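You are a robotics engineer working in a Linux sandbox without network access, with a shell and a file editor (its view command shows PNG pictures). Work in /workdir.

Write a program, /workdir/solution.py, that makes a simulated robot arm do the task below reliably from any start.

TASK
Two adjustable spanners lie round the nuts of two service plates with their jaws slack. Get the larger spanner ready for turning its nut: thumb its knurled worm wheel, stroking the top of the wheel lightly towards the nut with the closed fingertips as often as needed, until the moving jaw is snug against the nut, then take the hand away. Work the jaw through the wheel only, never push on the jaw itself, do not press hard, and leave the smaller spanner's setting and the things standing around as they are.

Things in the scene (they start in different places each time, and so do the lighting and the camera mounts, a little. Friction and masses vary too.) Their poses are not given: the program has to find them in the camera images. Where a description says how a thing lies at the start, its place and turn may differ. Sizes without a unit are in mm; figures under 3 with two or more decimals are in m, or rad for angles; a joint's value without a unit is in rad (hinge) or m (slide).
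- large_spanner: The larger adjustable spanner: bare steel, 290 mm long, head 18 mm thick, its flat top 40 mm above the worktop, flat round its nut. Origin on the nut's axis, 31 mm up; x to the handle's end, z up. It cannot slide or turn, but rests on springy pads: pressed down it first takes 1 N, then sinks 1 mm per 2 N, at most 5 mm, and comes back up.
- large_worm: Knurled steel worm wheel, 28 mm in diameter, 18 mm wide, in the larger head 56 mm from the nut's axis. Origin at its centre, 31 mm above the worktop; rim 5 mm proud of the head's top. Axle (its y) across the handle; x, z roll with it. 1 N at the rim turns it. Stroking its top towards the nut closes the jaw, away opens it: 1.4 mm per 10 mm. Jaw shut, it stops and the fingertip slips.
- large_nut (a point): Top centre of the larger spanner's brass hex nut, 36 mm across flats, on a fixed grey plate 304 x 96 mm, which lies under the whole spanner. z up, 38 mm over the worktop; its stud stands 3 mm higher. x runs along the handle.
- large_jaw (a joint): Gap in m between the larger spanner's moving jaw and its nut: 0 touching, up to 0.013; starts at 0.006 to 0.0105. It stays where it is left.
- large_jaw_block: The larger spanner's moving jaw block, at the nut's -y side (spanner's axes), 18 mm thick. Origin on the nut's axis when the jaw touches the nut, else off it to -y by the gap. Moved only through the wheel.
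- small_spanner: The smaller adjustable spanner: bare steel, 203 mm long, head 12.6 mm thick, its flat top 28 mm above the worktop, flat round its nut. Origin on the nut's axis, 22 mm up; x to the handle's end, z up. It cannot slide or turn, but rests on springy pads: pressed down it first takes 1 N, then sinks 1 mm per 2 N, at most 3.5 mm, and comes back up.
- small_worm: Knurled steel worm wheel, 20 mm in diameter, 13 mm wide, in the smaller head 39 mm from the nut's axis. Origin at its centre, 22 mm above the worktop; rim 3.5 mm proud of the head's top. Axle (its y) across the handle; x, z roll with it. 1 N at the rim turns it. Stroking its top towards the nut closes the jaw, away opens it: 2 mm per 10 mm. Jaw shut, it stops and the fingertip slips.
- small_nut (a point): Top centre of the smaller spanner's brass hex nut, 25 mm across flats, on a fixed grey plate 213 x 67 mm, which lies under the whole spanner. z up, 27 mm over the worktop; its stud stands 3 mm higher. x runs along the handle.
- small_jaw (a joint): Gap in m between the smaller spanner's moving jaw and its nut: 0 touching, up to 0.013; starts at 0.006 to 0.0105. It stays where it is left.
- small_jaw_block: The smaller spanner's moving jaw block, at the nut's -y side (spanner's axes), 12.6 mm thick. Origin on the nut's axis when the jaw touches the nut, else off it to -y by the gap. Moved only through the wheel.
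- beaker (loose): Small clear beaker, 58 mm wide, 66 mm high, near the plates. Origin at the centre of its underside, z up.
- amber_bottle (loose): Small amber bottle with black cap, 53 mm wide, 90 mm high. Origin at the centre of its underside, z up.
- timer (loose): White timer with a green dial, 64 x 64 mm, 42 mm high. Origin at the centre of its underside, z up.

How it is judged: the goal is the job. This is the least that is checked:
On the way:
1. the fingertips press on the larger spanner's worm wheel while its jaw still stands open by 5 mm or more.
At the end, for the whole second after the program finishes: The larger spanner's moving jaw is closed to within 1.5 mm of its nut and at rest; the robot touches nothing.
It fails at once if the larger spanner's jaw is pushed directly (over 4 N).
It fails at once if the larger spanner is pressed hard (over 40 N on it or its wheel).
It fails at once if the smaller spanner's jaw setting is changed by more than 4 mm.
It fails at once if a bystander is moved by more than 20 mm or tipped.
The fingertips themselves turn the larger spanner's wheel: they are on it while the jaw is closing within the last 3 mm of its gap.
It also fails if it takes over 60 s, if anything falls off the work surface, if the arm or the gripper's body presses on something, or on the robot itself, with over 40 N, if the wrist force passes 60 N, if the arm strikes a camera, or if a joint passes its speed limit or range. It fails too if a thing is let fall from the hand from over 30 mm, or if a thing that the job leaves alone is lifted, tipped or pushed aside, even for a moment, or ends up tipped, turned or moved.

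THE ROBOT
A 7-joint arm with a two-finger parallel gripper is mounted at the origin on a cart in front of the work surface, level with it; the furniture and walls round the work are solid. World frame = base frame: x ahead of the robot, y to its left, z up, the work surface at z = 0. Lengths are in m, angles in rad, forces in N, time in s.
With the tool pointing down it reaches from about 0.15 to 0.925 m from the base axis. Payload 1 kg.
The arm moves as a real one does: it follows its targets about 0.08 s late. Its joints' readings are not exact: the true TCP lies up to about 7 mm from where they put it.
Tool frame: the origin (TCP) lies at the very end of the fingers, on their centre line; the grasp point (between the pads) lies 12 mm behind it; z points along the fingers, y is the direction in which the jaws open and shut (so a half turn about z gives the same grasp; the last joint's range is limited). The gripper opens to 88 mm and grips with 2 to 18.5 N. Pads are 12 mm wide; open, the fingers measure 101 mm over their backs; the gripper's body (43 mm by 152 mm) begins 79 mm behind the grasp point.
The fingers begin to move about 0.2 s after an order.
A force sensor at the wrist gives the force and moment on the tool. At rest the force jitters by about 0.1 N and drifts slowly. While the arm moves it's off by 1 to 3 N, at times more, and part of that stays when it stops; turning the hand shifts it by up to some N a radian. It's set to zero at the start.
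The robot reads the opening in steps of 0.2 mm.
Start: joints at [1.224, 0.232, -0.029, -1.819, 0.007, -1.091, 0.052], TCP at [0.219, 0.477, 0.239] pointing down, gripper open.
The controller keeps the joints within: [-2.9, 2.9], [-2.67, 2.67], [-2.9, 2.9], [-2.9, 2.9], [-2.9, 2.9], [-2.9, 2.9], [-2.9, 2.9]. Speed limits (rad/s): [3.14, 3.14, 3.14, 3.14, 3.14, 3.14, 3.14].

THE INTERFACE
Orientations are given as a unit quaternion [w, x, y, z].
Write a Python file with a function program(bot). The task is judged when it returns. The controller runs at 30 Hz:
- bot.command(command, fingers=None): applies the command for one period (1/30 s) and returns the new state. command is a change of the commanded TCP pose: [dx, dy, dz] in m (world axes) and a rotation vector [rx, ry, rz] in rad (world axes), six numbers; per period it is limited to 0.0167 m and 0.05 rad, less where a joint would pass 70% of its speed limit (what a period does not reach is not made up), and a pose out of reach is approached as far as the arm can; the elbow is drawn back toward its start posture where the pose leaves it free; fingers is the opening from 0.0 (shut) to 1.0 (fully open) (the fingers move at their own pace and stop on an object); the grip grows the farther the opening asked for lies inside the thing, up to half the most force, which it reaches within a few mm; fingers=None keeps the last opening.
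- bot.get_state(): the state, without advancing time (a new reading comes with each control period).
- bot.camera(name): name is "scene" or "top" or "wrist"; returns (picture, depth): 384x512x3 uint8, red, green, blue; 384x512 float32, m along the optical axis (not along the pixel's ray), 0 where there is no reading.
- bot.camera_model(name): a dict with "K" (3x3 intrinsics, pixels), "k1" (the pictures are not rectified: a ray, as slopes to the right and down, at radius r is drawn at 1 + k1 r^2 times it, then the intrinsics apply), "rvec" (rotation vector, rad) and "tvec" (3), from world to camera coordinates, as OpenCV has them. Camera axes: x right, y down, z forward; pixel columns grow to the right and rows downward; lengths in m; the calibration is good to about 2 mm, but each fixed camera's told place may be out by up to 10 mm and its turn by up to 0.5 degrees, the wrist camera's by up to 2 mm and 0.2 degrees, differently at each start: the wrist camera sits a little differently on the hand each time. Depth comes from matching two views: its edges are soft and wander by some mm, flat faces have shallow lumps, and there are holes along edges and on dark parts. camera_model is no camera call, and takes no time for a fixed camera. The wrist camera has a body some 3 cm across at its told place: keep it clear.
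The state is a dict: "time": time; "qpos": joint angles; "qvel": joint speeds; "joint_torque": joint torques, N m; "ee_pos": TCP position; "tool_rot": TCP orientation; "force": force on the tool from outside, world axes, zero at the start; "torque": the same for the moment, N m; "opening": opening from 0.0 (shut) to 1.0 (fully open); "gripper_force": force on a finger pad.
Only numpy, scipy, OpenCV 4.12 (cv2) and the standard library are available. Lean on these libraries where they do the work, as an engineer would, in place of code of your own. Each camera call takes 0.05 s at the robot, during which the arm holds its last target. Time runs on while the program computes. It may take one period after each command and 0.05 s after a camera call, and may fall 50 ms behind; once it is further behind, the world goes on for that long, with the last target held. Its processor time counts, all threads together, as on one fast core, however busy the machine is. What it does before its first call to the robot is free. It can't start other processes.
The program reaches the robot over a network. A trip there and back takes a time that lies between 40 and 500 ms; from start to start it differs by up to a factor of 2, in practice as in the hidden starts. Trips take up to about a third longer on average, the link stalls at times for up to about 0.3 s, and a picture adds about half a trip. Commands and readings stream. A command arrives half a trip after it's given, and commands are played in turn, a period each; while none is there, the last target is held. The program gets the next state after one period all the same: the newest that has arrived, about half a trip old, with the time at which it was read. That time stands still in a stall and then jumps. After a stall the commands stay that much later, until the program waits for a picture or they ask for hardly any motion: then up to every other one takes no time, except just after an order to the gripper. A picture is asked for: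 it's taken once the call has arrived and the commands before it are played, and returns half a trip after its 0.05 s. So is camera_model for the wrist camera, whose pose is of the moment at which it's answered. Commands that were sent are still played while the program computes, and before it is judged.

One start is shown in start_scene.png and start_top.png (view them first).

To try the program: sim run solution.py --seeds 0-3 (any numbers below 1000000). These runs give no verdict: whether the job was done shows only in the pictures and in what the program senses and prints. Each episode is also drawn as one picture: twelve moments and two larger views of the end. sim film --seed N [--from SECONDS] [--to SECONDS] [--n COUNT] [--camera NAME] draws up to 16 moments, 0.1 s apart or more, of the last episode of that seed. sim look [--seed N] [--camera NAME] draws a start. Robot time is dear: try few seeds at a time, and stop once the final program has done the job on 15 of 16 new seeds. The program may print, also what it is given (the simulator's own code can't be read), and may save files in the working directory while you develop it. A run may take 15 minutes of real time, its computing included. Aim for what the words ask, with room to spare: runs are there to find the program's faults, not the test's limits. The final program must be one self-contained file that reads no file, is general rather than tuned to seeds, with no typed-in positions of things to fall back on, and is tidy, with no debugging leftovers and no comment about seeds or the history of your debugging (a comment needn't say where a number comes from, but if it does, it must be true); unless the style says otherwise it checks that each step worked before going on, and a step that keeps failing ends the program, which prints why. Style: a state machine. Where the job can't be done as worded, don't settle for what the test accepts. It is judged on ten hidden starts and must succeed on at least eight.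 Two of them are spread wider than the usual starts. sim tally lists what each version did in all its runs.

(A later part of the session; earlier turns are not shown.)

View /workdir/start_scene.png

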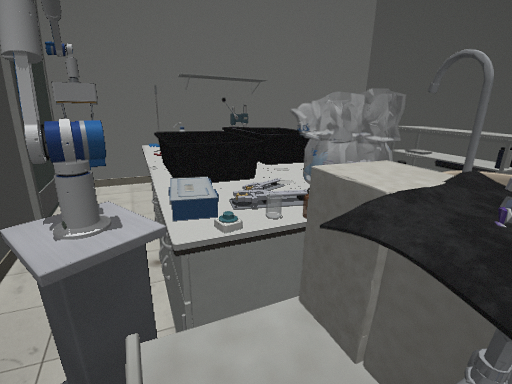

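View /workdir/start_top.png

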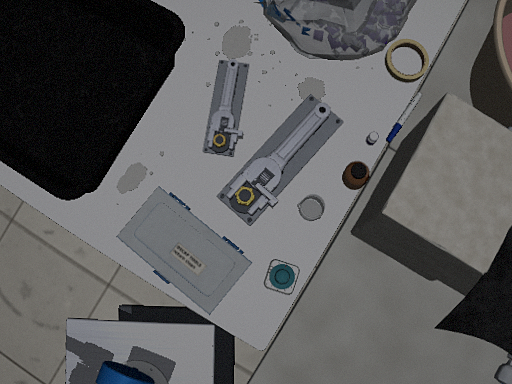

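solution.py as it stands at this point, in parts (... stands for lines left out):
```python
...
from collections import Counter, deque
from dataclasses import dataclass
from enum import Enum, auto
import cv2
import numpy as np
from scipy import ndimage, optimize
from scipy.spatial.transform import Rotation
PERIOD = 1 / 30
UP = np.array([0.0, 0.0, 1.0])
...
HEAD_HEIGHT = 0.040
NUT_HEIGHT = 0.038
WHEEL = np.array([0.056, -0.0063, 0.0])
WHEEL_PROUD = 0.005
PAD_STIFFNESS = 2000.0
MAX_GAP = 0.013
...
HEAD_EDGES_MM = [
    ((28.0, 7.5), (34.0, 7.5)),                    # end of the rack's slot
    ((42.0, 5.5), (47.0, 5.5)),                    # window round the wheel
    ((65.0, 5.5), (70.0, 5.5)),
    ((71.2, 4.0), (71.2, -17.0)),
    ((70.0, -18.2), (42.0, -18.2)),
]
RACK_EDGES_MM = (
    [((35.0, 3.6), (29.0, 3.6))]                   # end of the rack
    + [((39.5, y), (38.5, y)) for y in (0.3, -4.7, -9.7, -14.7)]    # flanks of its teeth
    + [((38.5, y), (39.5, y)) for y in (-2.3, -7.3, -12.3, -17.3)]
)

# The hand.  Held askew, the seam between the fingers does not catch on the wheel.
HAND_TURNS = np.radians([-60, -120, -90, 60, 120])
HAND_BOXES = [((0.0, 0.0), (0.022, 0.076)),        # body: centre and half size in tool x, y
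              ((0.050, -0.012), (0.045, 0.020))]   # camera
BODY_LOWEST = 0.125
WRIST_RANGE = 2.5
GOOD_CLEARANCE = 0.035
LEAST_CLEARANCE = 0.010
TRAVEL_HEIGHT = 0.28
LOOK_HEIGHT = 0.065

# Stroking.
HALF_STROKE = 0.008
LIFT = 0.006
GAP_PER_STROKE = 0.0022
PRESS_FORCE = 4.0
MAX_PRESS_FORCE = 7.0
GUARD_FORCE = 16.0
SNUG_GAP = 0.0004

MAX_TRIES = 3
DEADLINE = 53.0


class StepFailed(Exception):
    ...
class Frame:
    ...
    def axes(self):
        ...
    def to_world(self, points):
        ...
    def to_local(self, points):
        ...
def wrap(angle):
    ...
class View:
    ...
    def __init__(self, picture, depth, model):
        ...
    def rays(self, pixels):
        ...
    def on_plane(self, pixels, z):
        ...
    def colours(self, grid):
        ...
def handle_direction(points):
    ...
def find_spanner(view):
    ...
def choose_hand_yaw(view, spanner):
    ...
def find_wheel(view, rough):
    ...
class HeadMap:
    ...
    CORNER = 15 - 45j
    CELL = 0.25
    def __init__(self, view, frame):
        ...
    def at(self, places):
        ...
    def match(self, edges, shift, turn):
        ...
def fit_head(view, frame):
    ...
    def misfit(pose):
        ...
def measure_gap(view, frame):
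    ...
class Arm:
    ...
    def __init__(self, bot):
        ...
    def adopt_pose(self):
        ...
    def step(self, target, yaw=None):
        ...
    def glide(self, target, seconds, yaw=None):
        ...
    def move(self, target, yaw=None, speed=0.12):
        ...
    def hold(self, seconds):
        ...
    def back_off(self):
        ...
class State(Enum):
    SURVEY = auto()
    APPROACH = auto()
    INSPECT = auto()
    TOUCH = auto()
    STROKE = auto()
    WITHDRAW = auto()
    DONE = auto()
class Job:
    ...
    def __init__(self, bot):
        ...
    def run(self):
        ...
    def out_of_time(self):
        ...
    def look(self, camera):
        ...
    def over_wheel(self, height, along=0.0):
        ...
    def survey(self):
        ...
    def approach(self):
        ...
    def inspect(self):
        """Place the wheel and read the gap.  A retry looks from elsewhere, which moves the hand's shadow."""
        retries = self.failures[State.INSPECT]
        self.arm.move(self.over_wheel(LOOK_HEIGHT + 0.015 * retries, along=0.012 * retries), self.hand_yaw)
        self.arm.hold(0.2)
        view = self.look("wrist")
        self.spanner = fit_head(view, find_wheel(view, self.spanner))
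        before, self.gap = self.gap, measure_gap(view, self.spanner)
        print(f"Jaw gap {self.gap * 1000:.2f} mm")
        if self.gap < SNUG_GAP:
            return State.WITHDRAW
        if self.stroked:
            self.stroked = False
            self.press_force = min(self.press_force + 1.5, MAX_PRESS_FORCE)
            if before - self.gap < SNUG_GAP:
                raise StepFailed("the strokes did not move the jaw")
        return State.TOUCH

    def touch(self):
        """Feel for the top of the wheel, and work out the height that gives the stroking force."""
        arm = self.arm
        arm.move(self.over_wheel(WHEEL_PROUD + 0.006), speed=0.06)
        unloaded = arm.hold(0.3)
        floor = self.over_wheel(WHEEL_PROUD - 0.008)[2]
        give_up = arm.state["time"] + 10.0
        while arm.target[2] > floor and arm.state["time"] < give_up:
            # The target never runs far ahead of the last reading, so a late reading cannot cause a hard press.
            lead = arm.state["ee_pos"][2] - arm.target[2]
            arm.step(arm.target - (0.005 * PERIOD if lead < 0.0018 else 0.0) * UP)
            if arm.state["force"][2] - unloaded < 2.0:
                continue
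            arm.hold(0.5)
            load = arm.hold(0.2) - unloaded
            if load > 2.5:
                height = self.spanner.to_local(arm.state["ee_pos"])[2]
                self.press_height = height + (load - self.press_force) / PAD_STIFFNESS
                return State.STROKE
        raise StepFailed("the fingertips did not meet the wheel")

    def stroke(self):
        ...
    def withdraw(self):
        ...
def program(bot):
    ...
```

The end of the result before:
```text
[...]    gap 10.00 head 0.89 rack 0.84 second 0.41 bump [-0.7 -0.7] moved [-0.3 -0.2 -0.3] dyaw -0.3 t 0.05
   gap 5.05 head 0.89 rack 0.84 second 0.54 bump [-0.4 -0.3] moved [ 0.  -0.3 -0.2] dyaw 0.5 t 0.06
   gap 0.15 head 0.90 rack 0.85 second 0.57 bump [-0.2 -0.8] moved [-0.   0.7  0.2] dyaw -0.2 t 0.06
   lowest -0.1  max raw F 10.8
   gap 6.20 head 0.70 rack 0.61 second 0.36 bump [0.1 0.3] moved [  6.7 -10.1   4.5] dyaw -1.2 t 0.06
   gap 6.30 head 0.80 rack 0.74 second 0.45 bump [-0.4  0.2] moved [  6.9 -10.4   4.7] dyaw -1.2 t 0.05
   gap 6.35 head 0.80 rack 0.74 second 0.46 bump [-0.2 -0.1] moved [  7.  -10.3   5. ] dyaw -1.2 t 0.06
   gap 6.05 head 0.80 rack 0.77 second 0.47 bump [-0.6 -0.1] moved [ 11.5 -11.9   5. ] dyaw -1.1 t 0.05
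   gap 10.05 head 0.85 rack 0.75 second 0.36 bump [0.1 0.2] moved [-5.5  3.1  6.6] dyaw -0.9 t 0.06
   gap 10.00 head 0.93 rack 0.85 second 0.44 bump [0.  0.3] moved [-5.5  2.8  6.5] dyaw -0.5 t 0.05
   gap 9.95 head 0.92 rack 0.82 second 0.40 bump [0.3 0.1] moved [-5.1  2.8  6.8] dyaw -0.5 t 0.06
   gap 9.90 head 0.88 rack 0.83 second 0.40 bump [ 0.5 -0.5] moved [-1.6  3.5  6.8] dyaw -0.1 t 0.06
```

```bash
cd /workdir; cat solution.py rec.py > probe.py; sim run probe.py --seeds 1-3; python3 ana.py 3
```

View /workdir/v.png

View /workdir/v2.png

```text
seed 1: ran (23.82 s, 0.28 s of it while the program computed)
  peaks (forces smoothed over 0.04 s; joint_speed as a share of its limit): {'wrist_N': 6.16, 'joint_speed': 0.24}
  printed:
    Jaw gap 6.05 mm
    Jaw gap -0.15 mm
    Done: the jaw is snug (gap read as -0.15 mm) and the hand is clear
    caps/r_1799219800815.pkl
seed 2: ran (27.16 s, 0.28 s of it while the program computed)
  peaks (forces smoothed over 0.04 s; joint_speed as a share of its limit): {'wrist_N': 5.54, 'joint_speed': 0.18}
  printed:
    Jaw gap 8.45 mm
    Jaw gap -0.35 mm
    Done: the jaw is snug (gap read as -0.35 mm) and the hand is clear
    caps/r_1799219804181.pkl
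seed 3: ran (23.82 s, 0.25 s of it while the program computed)
  peaks (forces smoothed over 0.04 s; joint_speed as a share of its limit): {'wrist_N': 5.36, 'joint_speed': 0.25}
  printed:
    Jaw gap 7.20 mm
    Jaw gap 0.00 mm
    Done: the jaw is snug (gap read as 0.00 mm) and the hand is clear
    caps/r_1799219801874.pkl
seed 1 drawn, picture: /workdir/pics/film_11_1.png
seed 2 drawn, picture: /workdir/pics/film_11_2.png
seed 3 drawn, picture: /workdir/pics/film_11_3.png
3 run
caps/r_1799219800815.pkl [ 0.361 -0.284  0.04 ] yaw -24 turn -60 q7 0.86
   gap 6.05 head 0.75 rack 0.71 second 0.42 bump [-0.3 -0.2] moved [ 10.3 -10.4   5.3] dyaw -1.0 t 0.06
   gap -0.15 head 0.74 rack 0.70 second 0.53 bump [ 0.3 -0.1] moved [-0.3  0.  -0.6] dyaw 0.0 t 0.05
   lowest 1.6  max raw F 5.8
caps/r_1799219801874.pkl [ 0.495 -0.313  0.04 ] yaw 4 turn -60 q7 0.54
   gap 7.20 head 0.67 rack 0.75 second 0.47 bump [-0.5 -0.7] moved [1.7 9.2 7.4] dyaw -2.3 t 0.06
   gap 0.00 head 0.83 rack 0.74 second 0.47 bump [-0.3 -0.1] moved [-0.3 -0.4 -0.7] dyaw 1.1 t 0.07
   lowest 0.7  max raw F 11.2
caps/r_1799219804181.pkl [ 0.587 -0.168  0.04 ] yaw -56 turn -60 q7 1.75
   gap 8.45 head 0.82 rack 0.75 second 0.46 bump [-0.2  0.2] moved [-4.4  1.8  6.9] dyaw 1.3 t 0.06
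   gap -0.35 head 0.82 rack 0.75 second 0.48 bump [ 0.  -0.6] moved [-0.3 -0.1 -0.7] dyaw -0.0 t 0.06
   lowest 1.1  max raw F 9.1
```

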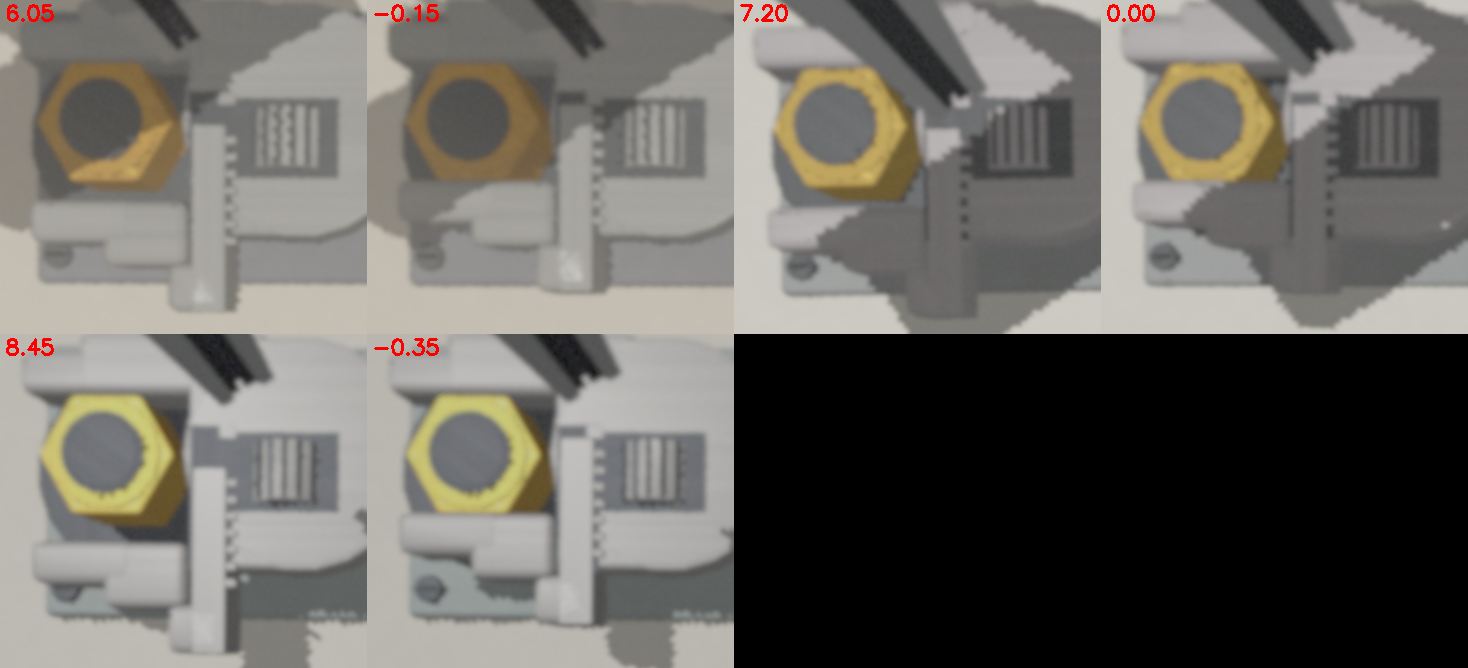

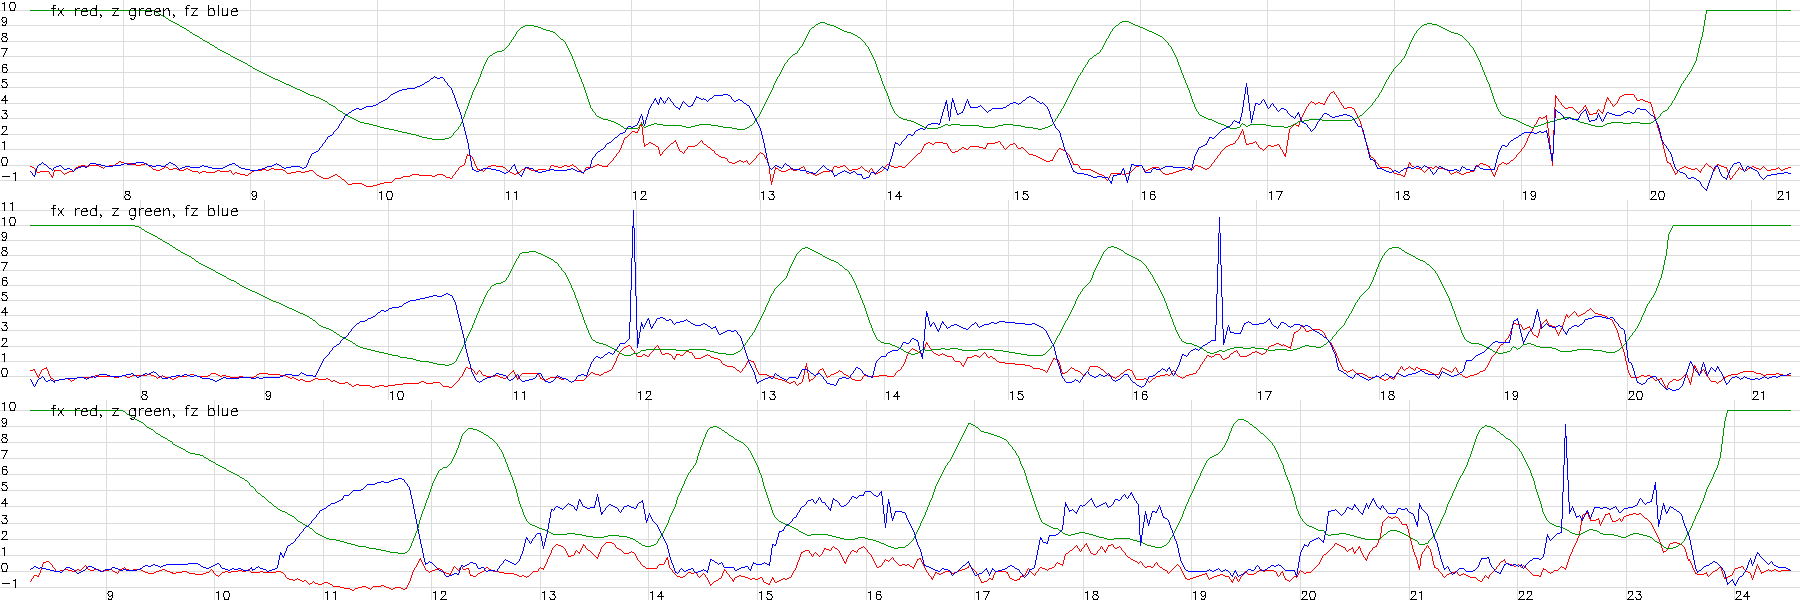

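```bash
cd /workdir; python3 - <<'E'
s=open('solution.py').read()
def r(a,b):
    global s
    assert a in s,a
    s=s.replace(a,b)
r("((35.0, 3.6), (29.0, 3.6))]                   #","((35.0, 3.75), (29.0, 3.75))]                 #")
r("(0.3, -4.7, -9.7, -14.7)]    #","(0.45, -4.55, -9.55, -14.55)]    #")
r("(-2.3, -7.3, -12.3, -17.3)","(-2.15, -7.15, -12.15, -17.15)")
r("SNUG_GAP = 0.0004","SNUG_GAP = 0.0005")
r("LOOK_HEIGHT = 0.065","LOOK_HEIGHT = 0.080")
r("along=0.012 * retries)","along=0.010 * (1 + retries))")
r("# The hand.  Held askew, the seam between the fingers does not catch on the wheel.",
  "# The hand.  Its turns from the handle's direction are in order of preference: askew,\n# the body is narrow across the spanner and the fingers' seam is not parallel to the knurls.")
r('give_up = arm.state["time"] + 10.0','give_up = min(arm.state["time"] + 10.0, DEADLINE)')
open('solution.py','w').write(s)
E
cat solution.py rec.py > probe.py; sim run probe.py --seeds 21; sim run probe.py --seeds 25; python3 ana.py 2; ls -t pics | head -2
```

View /workdir/v.png

```bash
cd /workdir; sim film --seed 25 --from 5 --to 16 --n 4 --camera top
```

```text
seed 21: ran (27.69 s, 0.23 s of it while the program computed)
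  peaks (forces smoothed over 0.04 s; joint_speed as a share of its limit): {'wrist_N': 6.02, 'joint_speed': 0.2}
  printed:
    Jaw gap 8.85 mm
    Jaw gap -0.30 mm
    Done: the jaw is snug (gap read as -0.30 mm) and the hand is clear
    caps/r_1799219858793.pkl
seed 21 drawn, picture: /workdir/pics/film_12_21.png
1 run
seed 25: ran (24.92 s, 0.28 s of it while the program computed)
  peaks (forces smoothed over 0.04 s; joint_speed as a share of its limit): {'wrist_N': 6.01, 'joint_speed': 0.18}
  printed:
    Jaw gap 6.85 mm
    Jaw gap -0.35 mm
    Done: the jaw is snug (gap read as -0.35 mm) and the hand is clear
    caps/r_1799219884670.pkl
seed 25 drawn, picture: /workdir/pics/film_13_25.png
1 run
caps/r_1799219858793.pkl [ 0.542 -0.071  0.04 ] yaw -34 turn -90 q7 2.02
   gap 8.85 head 0.81 rack 0.72 second 0.43 bump [-0.2 -0.6] moved [-8.1 -8.7  5.9] dyaw -0.2 t 0.08
   gap -0.30 head 0.76 rack 0.78 second 0.50 bump [-0.1 -0.1] moved [ 0.1 -0.4 -0.4] dyaw -0.1 t 0.05
   lowest 1.4  max raw F 11.7
caps/r_1799219884670.pkl [ 0.546 -0.102  0.04 ] yaw -26 turn -90 q7 1.88
   gap 6.85 head 0.86 rack 0.76 second 0.46 bump [-0. -1.] moved [15.5  3.9  6.2] dyaw -2.1 t 0.06
   gap -0.35 head 0.86 rack 0.81 second 0.53 bump [ 0.6 -0.9] moved [-0.2 -0.3 -0.5] dyaw 0.0 t 0.06
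   lowest 1.6  max raw F 9.6
film_13_25.png
film_12_21.png
```

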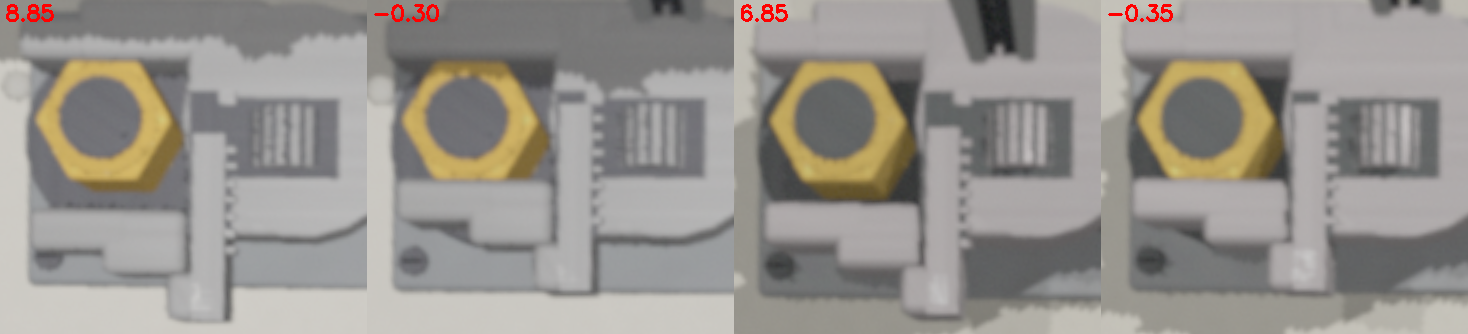

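```text
picture: /workdir/pics/part_0_25.png
```

View /workdir/pics/part_0_25.png

View /workdir/pics/film_12_21.png

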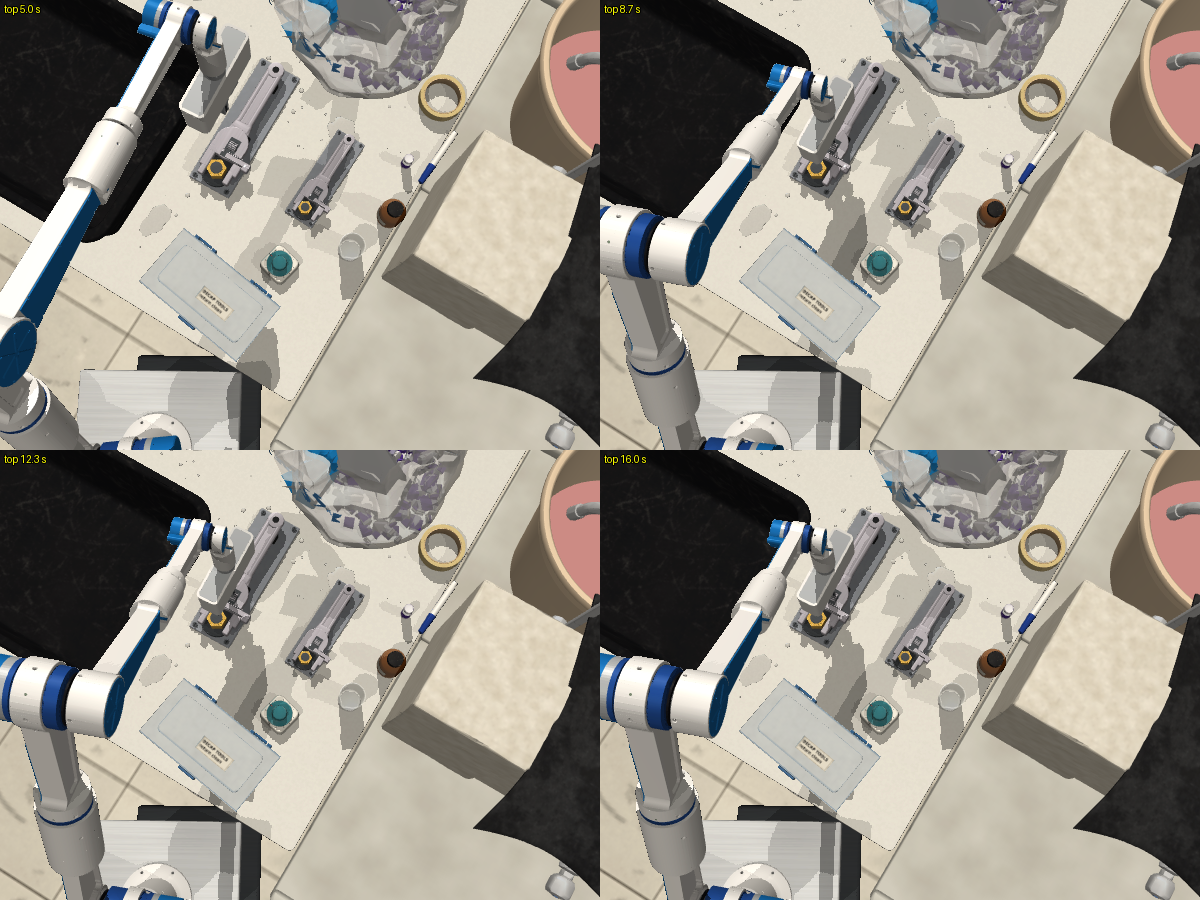

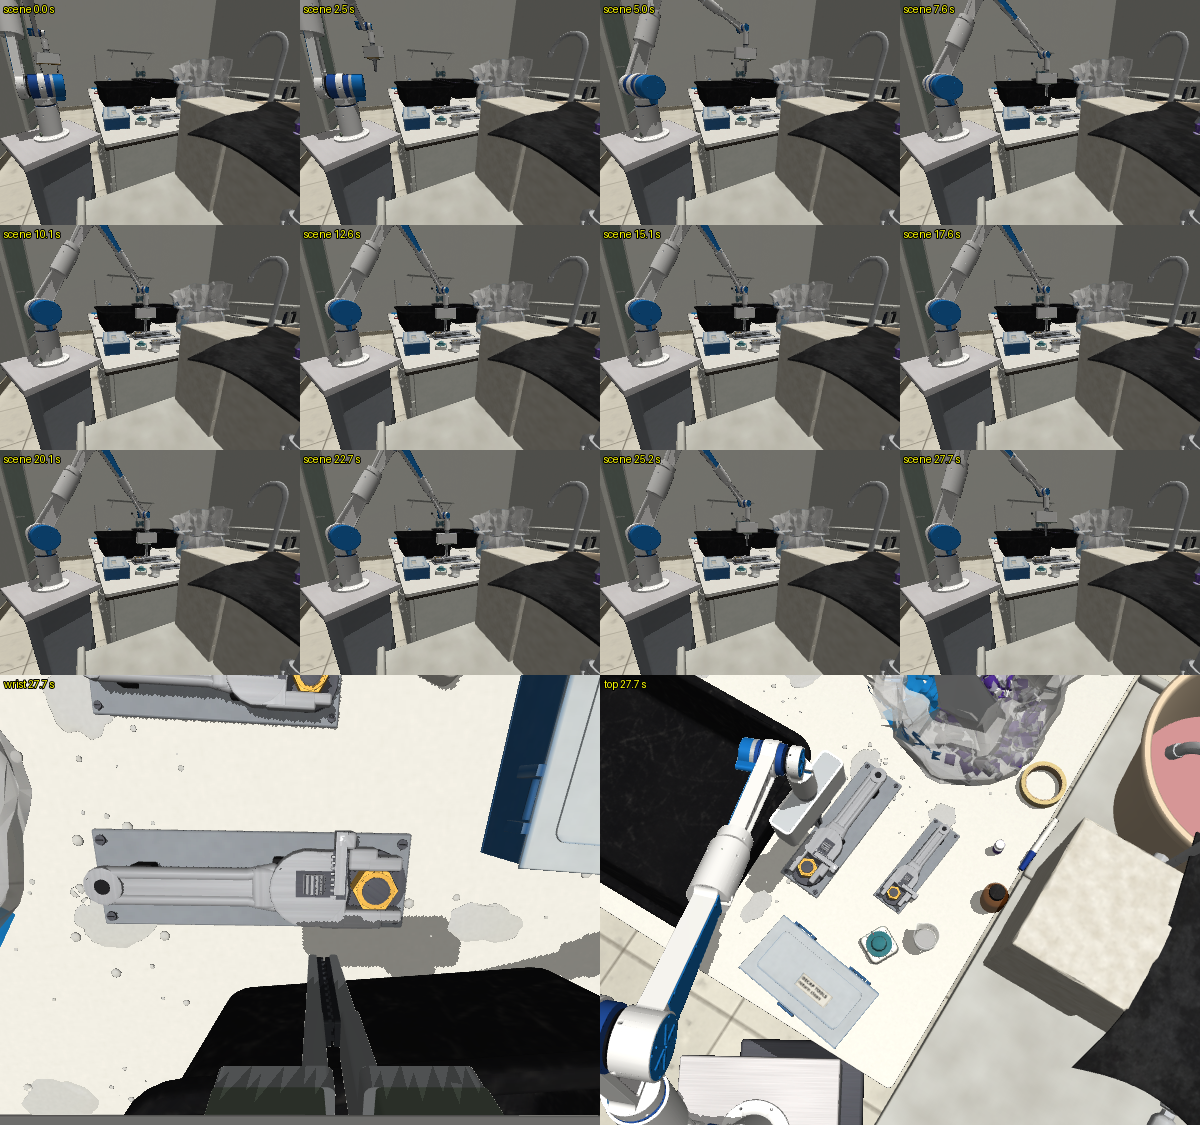

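```bash
cd /workdir; sed 's/^        options.append.*/&; print(round(np.degrees(turn)),round(clearance,3),end=" | ")/' solution.py > s2.py; python3 -c "
from s2 import *
import pickle,glob
for f in sorted(glob.glob('caps/r_*'))[1:]:
    T=View(*pickle.load(open(f,'rb'))[0][0][:3]); choose_hand_yaw(T,find_spanner(T)); print()
"; rm s2.py
```

```text
-60 0.108 | -120 0.123 | -90 0.108 | 60 0.103 | 120 0.108 | 
-60 0.053 | -120 0.088 | -90 0.058 | 60 0.098 | 120 0.119 | 
-60 0.097 | -120 0.093 | -90 0.093 | 60 0.093 | 
-60 0.059 | -90 0.058 | 60 0.041 | 120 0.059 | 
-60 0.03 | -90 0.053 | 60 0.002 | 120 0.0 | 
-60 0.029 | -120 0.033 | -90 0.064 | 60 0.004 | 120 0.0 |
```

```bash
cd /workdir; sim run solution.py --seeds 1000-1007
```

```text
seed 1000: ran (26.94 s, 0.28 s of it while the program computed)
  peaks (forces smoothed over 0.04 s; joint_speed as a share of its limit): {'wrist_N': 6.09, 'joint_speed': 0.24}
  printed:
    Jaw gap 9.70 mm
    Jaw gap -0.05 mm
    Done: the jaw is snug (gap read as -0.05 mm) and the hand is clear
seed 1001: ran (24.34 s, 0.25 s of it while the program computed)
  peaks (forces smoothed over 0.04 s; joint_speed as a share of its limit): {'wrist_N': 5.66, 'joint_speed': 0.2}
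  printed:
    Jaw gap 6.75 mm
    Jaw gap -0.15 mm
    Done: the jaw is snug (gap read as -0.15 mm) and the hand is clear
seed 1002: ran (24.9 s, 0.25 s of it while the program computed)
  peaks (forces smoothed over 0.04 s; joint_speed as a share of its limit): {'wrist_N': 5.08, 'joint_speed': 0.22}
  printed:
    Jaw gap 7.60 mm
    Jaw gap -0.15 mm
    Done: the jaw is snug (gap read as -0.15 mm) and the hand is clear
seed 1003: ran (26.57 s, 0.28 s of it while the program computed)
  peaks (forces smoothed over 0.04 s; joint_speed as a share of its limit): {'wrist_N': 5.48, 'joint_speed': 0.22}
  printed:
    Jaw gap 9.10 mm
    Jaw gap -0.15 mm
    Done: the jaw is snug (gap read as -0.15 mm) and the hand is clear
seed 1004: ran (26.46 s, 0.25 s of it while the program computed)
  peaks (forces smoothed over 0.04 s; joint_speed as a share of its limit): {'wrist_N': 5.31, 'joint_speed': 0.23}
  printed:
    Jaw gap 9.45 mm
    Jaw gap 0.05 mm
    Done: the jaw is snug (gap read as 0.05 mm) and the hand is clear
seed 1005: ran (26.39 s, 0.21 s of it while the program computed)
  peaks (forces smoothed over 0.04 s; joint_speed as a share of its limit): {'wrist_N': 4.86, 'joint_speed': 0.22}
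  printed:
    Jaw gap 8.35 mm
    Jaw gap 0.10 mm
    Done: the jaw is snug (gap read as 0.10 mm) and the hand is clear
seed 1006: ran (26.32 s, 0.27 s of it while the program computed)
  peaks (forces smoothed over 0.04 s; joint_speed as a share of its limit): {'wrist_N': 5.46, 'joint_speed': 0.24}
  printed:
    Jaw gap 8.10 mm
    Jaw gap -0.10 mm
    Done: the jaw is snug (gap read as -0.10 mm) and the hand is clear
seed 1007: ran (23.86 s, 0.27 s of it while the program computed)
  peaks (forces smoothed over 0.04 s; joint_speed as a share of its limit): {'wrist_N': 5.78, 'joint_speed': 0.23}
  printed:
    Jaw gap 6.10 mm
    Jaw gap -0.05 mm
    Done: the jaw is snug (gap read as -0.05 mm) and the hand is clear
seed 1000 drawn, picture: /workdir/pics/film_21_1000.png
seed 1001 drawn, picture: /workdir/pics/film_21_1001.png
seed 1002 drawn, picture: /workdir/pics/film_21_1002.png
seed 1003 drawn, picture: /workdir/pics/film_21_1003.png
seed 1004 drawn, picture: /workdir/pics/film_21_1004.png
seed 1005 drawn, picture: /workdir/pics/film_21_1005.png
seed 1006 drawn, picture: /workdir/pics/film_21_1006.png
seed 1007 drawn, picture: /workdir/pics/film_21_1007.png
8 run
```

```bash
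cd /workdir; sim run solution.py --seeds 1008-1015 | grep -v drawn; python3 -c "
import cv2,glob,numpy as np
fs=[glob.glob('pics/film_*_%d.png'%s)[0] for s in range(1000,1016)]
I=[cv2.imread(f) for f in fs]
W=[cv2.resize(i[790:970,200:480],None,fx=1.7,fy=1.7,interpolation=cv2.INTER_CUBIC) for i in I]
T=[i[690:1050,720:1120] for i in I]
for n,A in (('v.png',W),('v2.png',T)): cv2.imwrite(n,np.vstack([np.hstack(A[i:i+4]) for i in range(0,16,4)]))"; sim tally
```

View /workdir/v.png

View /workdir/v2.png

```text
seed 1008: ran (28.13 s, 0.26 s of it while the program computed)
  peaks (forces smoothed over 0.04 s; joint_speed as a share of its limit): {'wrist_N': 4.97, 'joint_speed': 0.26}
  printed:
    Jaw gap 7.70 mm
    Jaw gap 0.00 mm
    Done: the jaw is snug (gap read as 0.00 mm) and the hand is clear
seed 1009: ran (24.26 s, 0.28 s of it while the program computed)
  peaks (forces smoothed over 0.04 s; joint_speed as a share of its limit): {'wrist_N': 6.11, 'joint_speed': 0.18}
  printed:
    Jaw gap 6.55 mm
    Jaw gap -0.15 mm
    Done: the jaw is snug (gap read as -0.15 mm) and the hand is clear
seed 1010: ran (26.12 s, 0.29 s of it while the program computed)
  peaks (forces smoothed over 0.04 s; joint_speed as a share of its limit): {'wrist_N': 5.77, 'joint_speed': 0.22}
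  printed:
    Jaw gap 8.70 mm
    Jaw gap 0.05 mm
    Done: the jaw is snug (gap read as 0.05 mm) and the hand is clear
seed 1011: ran (27.49 s, 0.29 s of it while the program computed)
  peaks (forces smoothed over 0.04 s; joint_speed as a share of its limit): {'wrist_N': 5.76, 'joint_speed': 0.22}
  printed:
    Jaw gap 8.30 mm
    Jaw gap -0.15 mm
    Done: the jaw is snug (gap read as -0.15 mm) and the hand is clear
seed 1012: ran (27.04 s, 0.24 s of it while the program computed)
  peaks (forces smoothed over 0.04 s; joint_speed as a share of its limit): {'wrist_N': 5.98, 'joint_speed': 0.18}
  printed:
    Jaw gap 9.05 mm
    Jaw gap -0.05 mm
    Done: the jaw is snug (gap read as -0.05 mm) and the hand is clear
seed 1013: ran (26.78 s, 0.26 s of it while the program computed)
  peaks (forces smoothed over 0.04 s; joint_speed as a share of its limit): {'wrist_N': 5.72, 'joint_speed': 0.18}
  printed:
    Jaw gap 8.20 mm
    Jaw gap 0.05 mm
    Done: the jaw is snug (gap read as 0.05 mm) and the hand is clear
seed 1014: ran (27.4 s, 0.26 s of it while the program computed)
  peaks (forces smoothed over 0.04 s; joint_speed as a share of its limit): {'wrist_N': 5.53, 'joint_speed': 0.25}
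  printed:
    Jaw gap 8.65 mm
    Jaw gap -0.05 mm
    Done: the jaw is snug (gap read as -0.05 mm) and the hand is clear
seed 1015: ran (24.42 s, 0.25 s of it while the program computed)
  peaks (forces smoothed over 0.04 s; joint_speed as a share of its limit): {'wrist_N': 5.58, 'joint_speed': 0.24}
  printed:
    Jaw gap 7.50 mm
    Jaw gap 0.00 mm
    Done: the jaw is snug (gap read as 0.00 mm) and the hand is clear
8 run
version 1, probe.py: 3 runs, on seeds 0-2; peak wrist force 0 N, highest fall 0 mm, largest shift of a thing to be left alone 0 mm
version 2, probe.py: 2 runs, on seeds 0-1; peak wrist force 1 N, highest fall 0 mm, largest shift of a thing to be left alone 0 mm
version 3, probe.py: 1 runs, on seeds 0; peak wrist force 64 N, highest fall 0 mm, largest shift of a thing to be left alone 0 mm
version 4, probe.py: 1 runs, on seeds 0; peak wrist force 0 N, highest fall 0 mm, largest shift of a thing to be left alone 0 mm
version 5, probe.py: 1 runs, on seeds 0; peak wrist force 6 N, highest fall 0 mm, largest shift of a thing to be left alone 0 mm
version 6, probe.py: 3 runs, on seeds 1-3; peak wrist force 6 N, highest fall 0 mm, largest shift of a thing to be left alone 0 mm
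version 7, probe.py: 2 runs, on seeds 21,25; peak wrist force 6 N, highest fall 0 mm, largest shift of a thing to be left alone 0 mm
version 8, solution.py as it stands: 16 runs, on seeds 1000-1015; peak wrist force 6 N, highest fall 0 mm, largest shift of a thing to be left alone 0 mm
```

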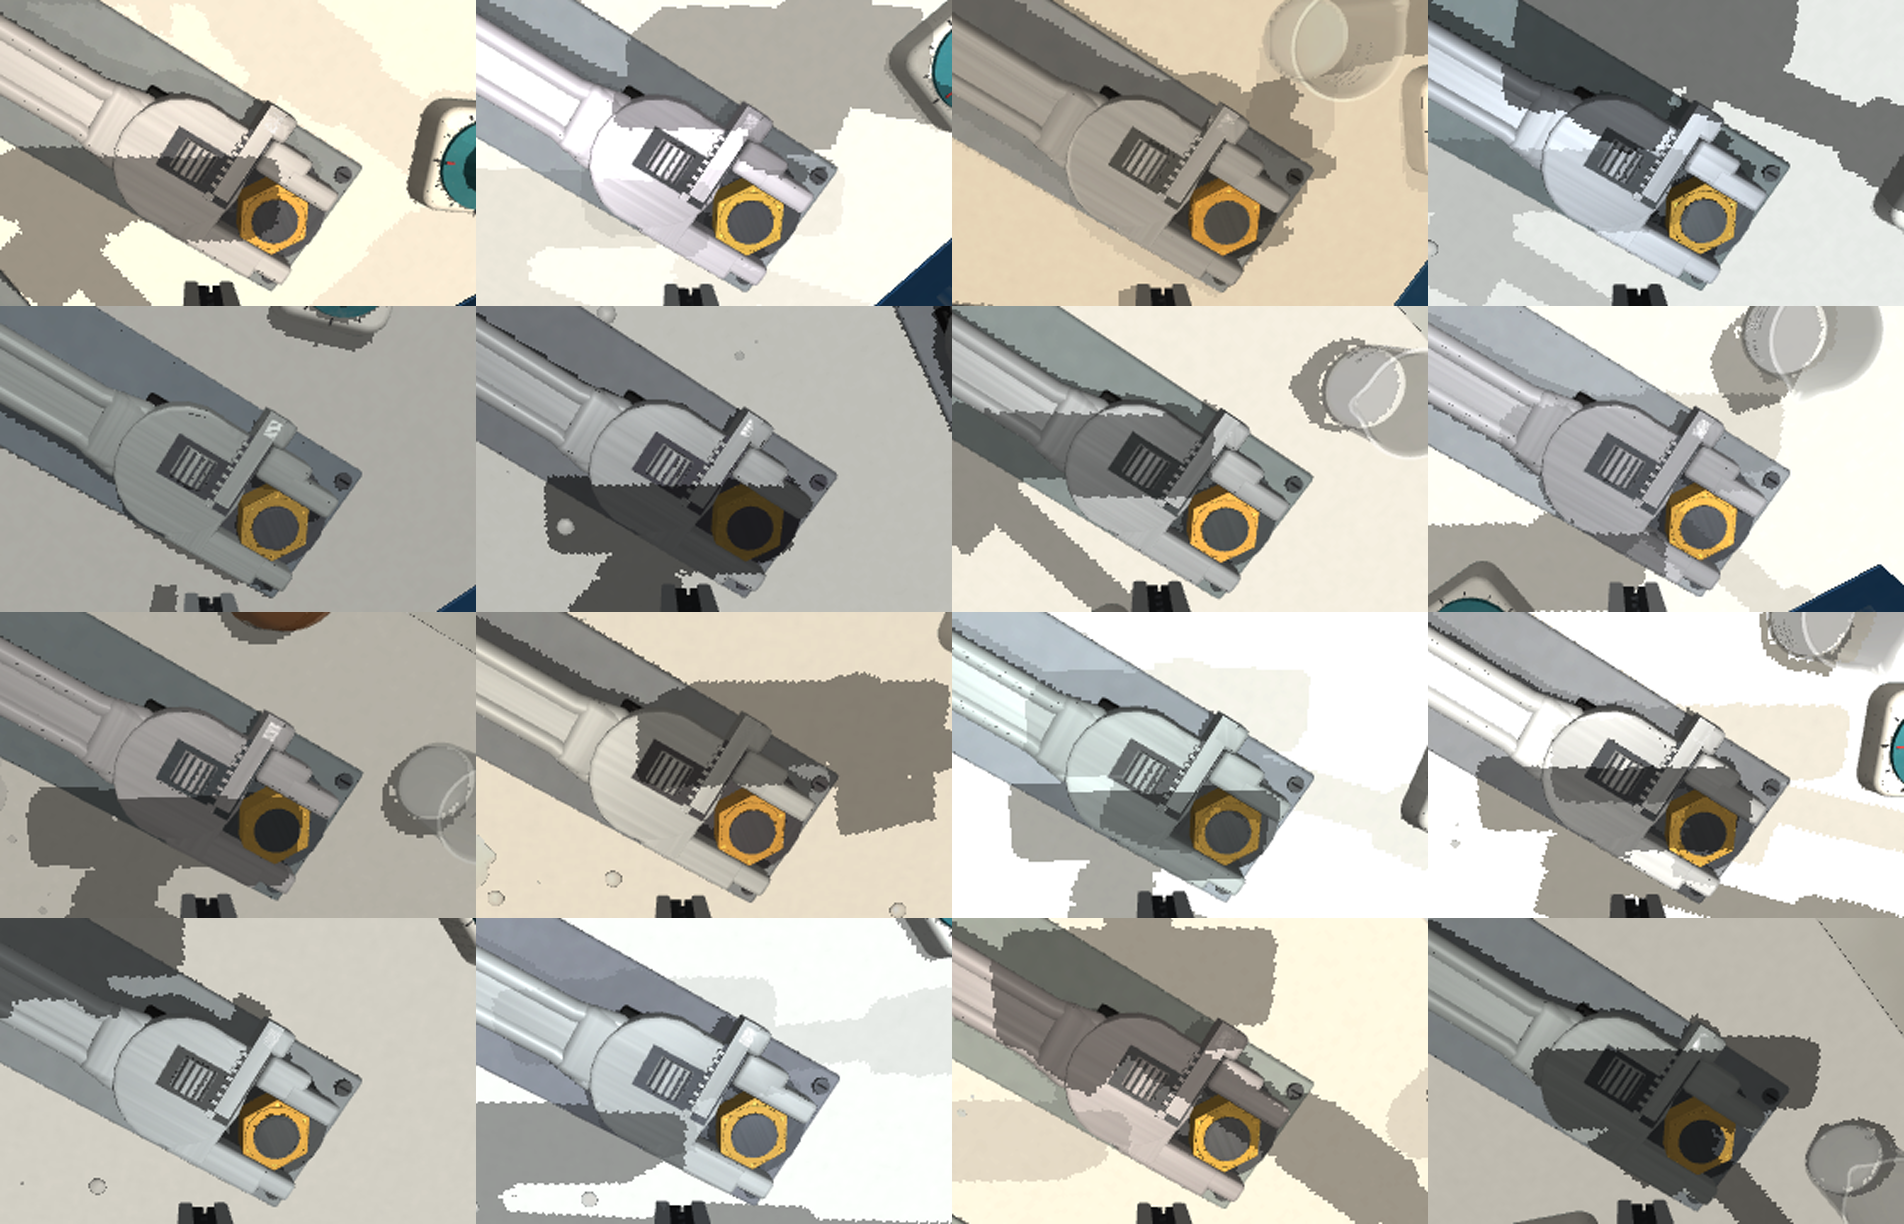

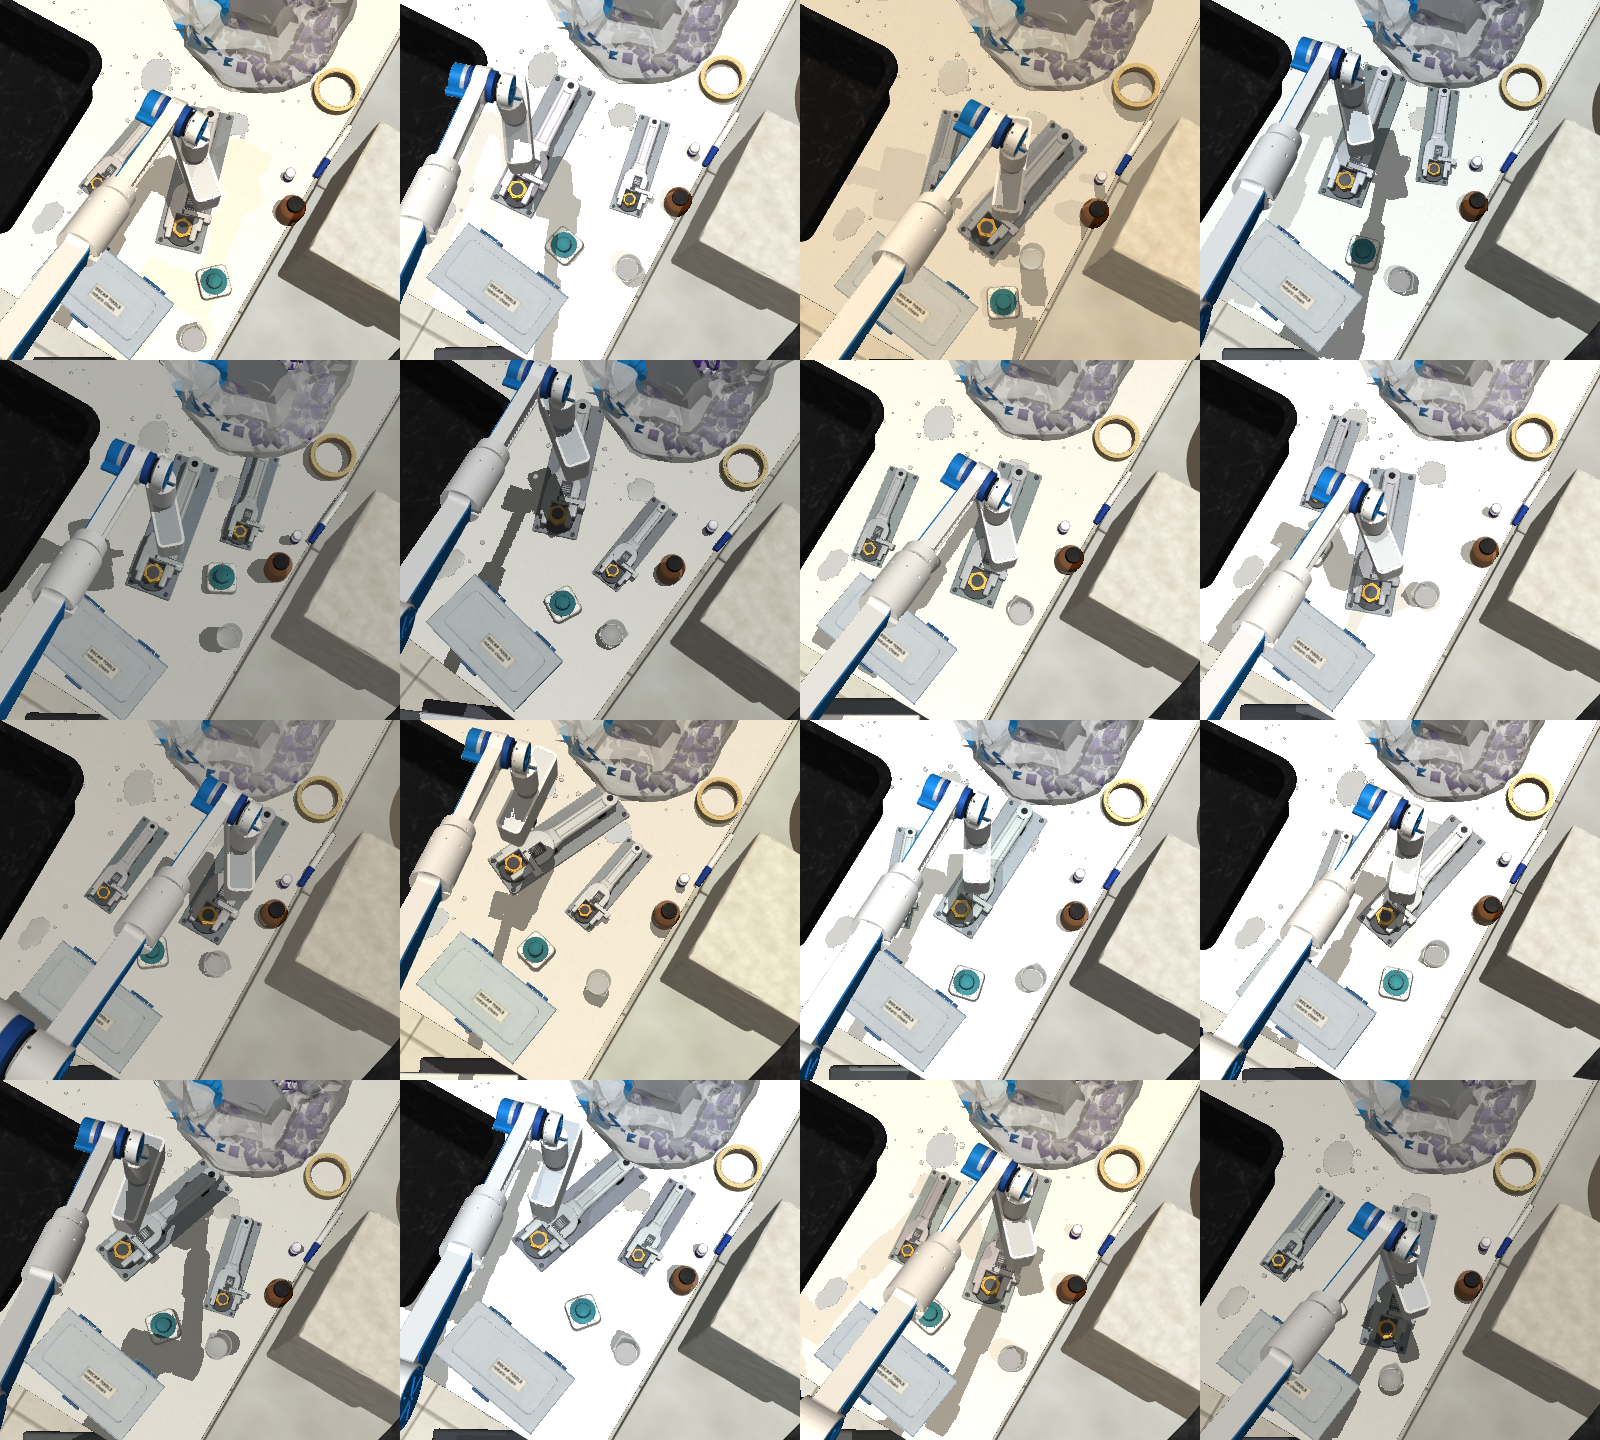

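```bash
cd /workdir; rm -rf caps __pycache__ ana.py arm.py base.py body.py m.py m2.py plot.py probe.py rec.py v.png v2.png; ls; sim tally | tail -1
```

```text
pics
solution.py
start_scene.png
start_top.png
version 8, solution.py as it stands: 16 runs, on seeds 1000-1015; peak wrist force 6 N, highest fall 0 mm, largest shift of a thing to be left alone 0 mm
```

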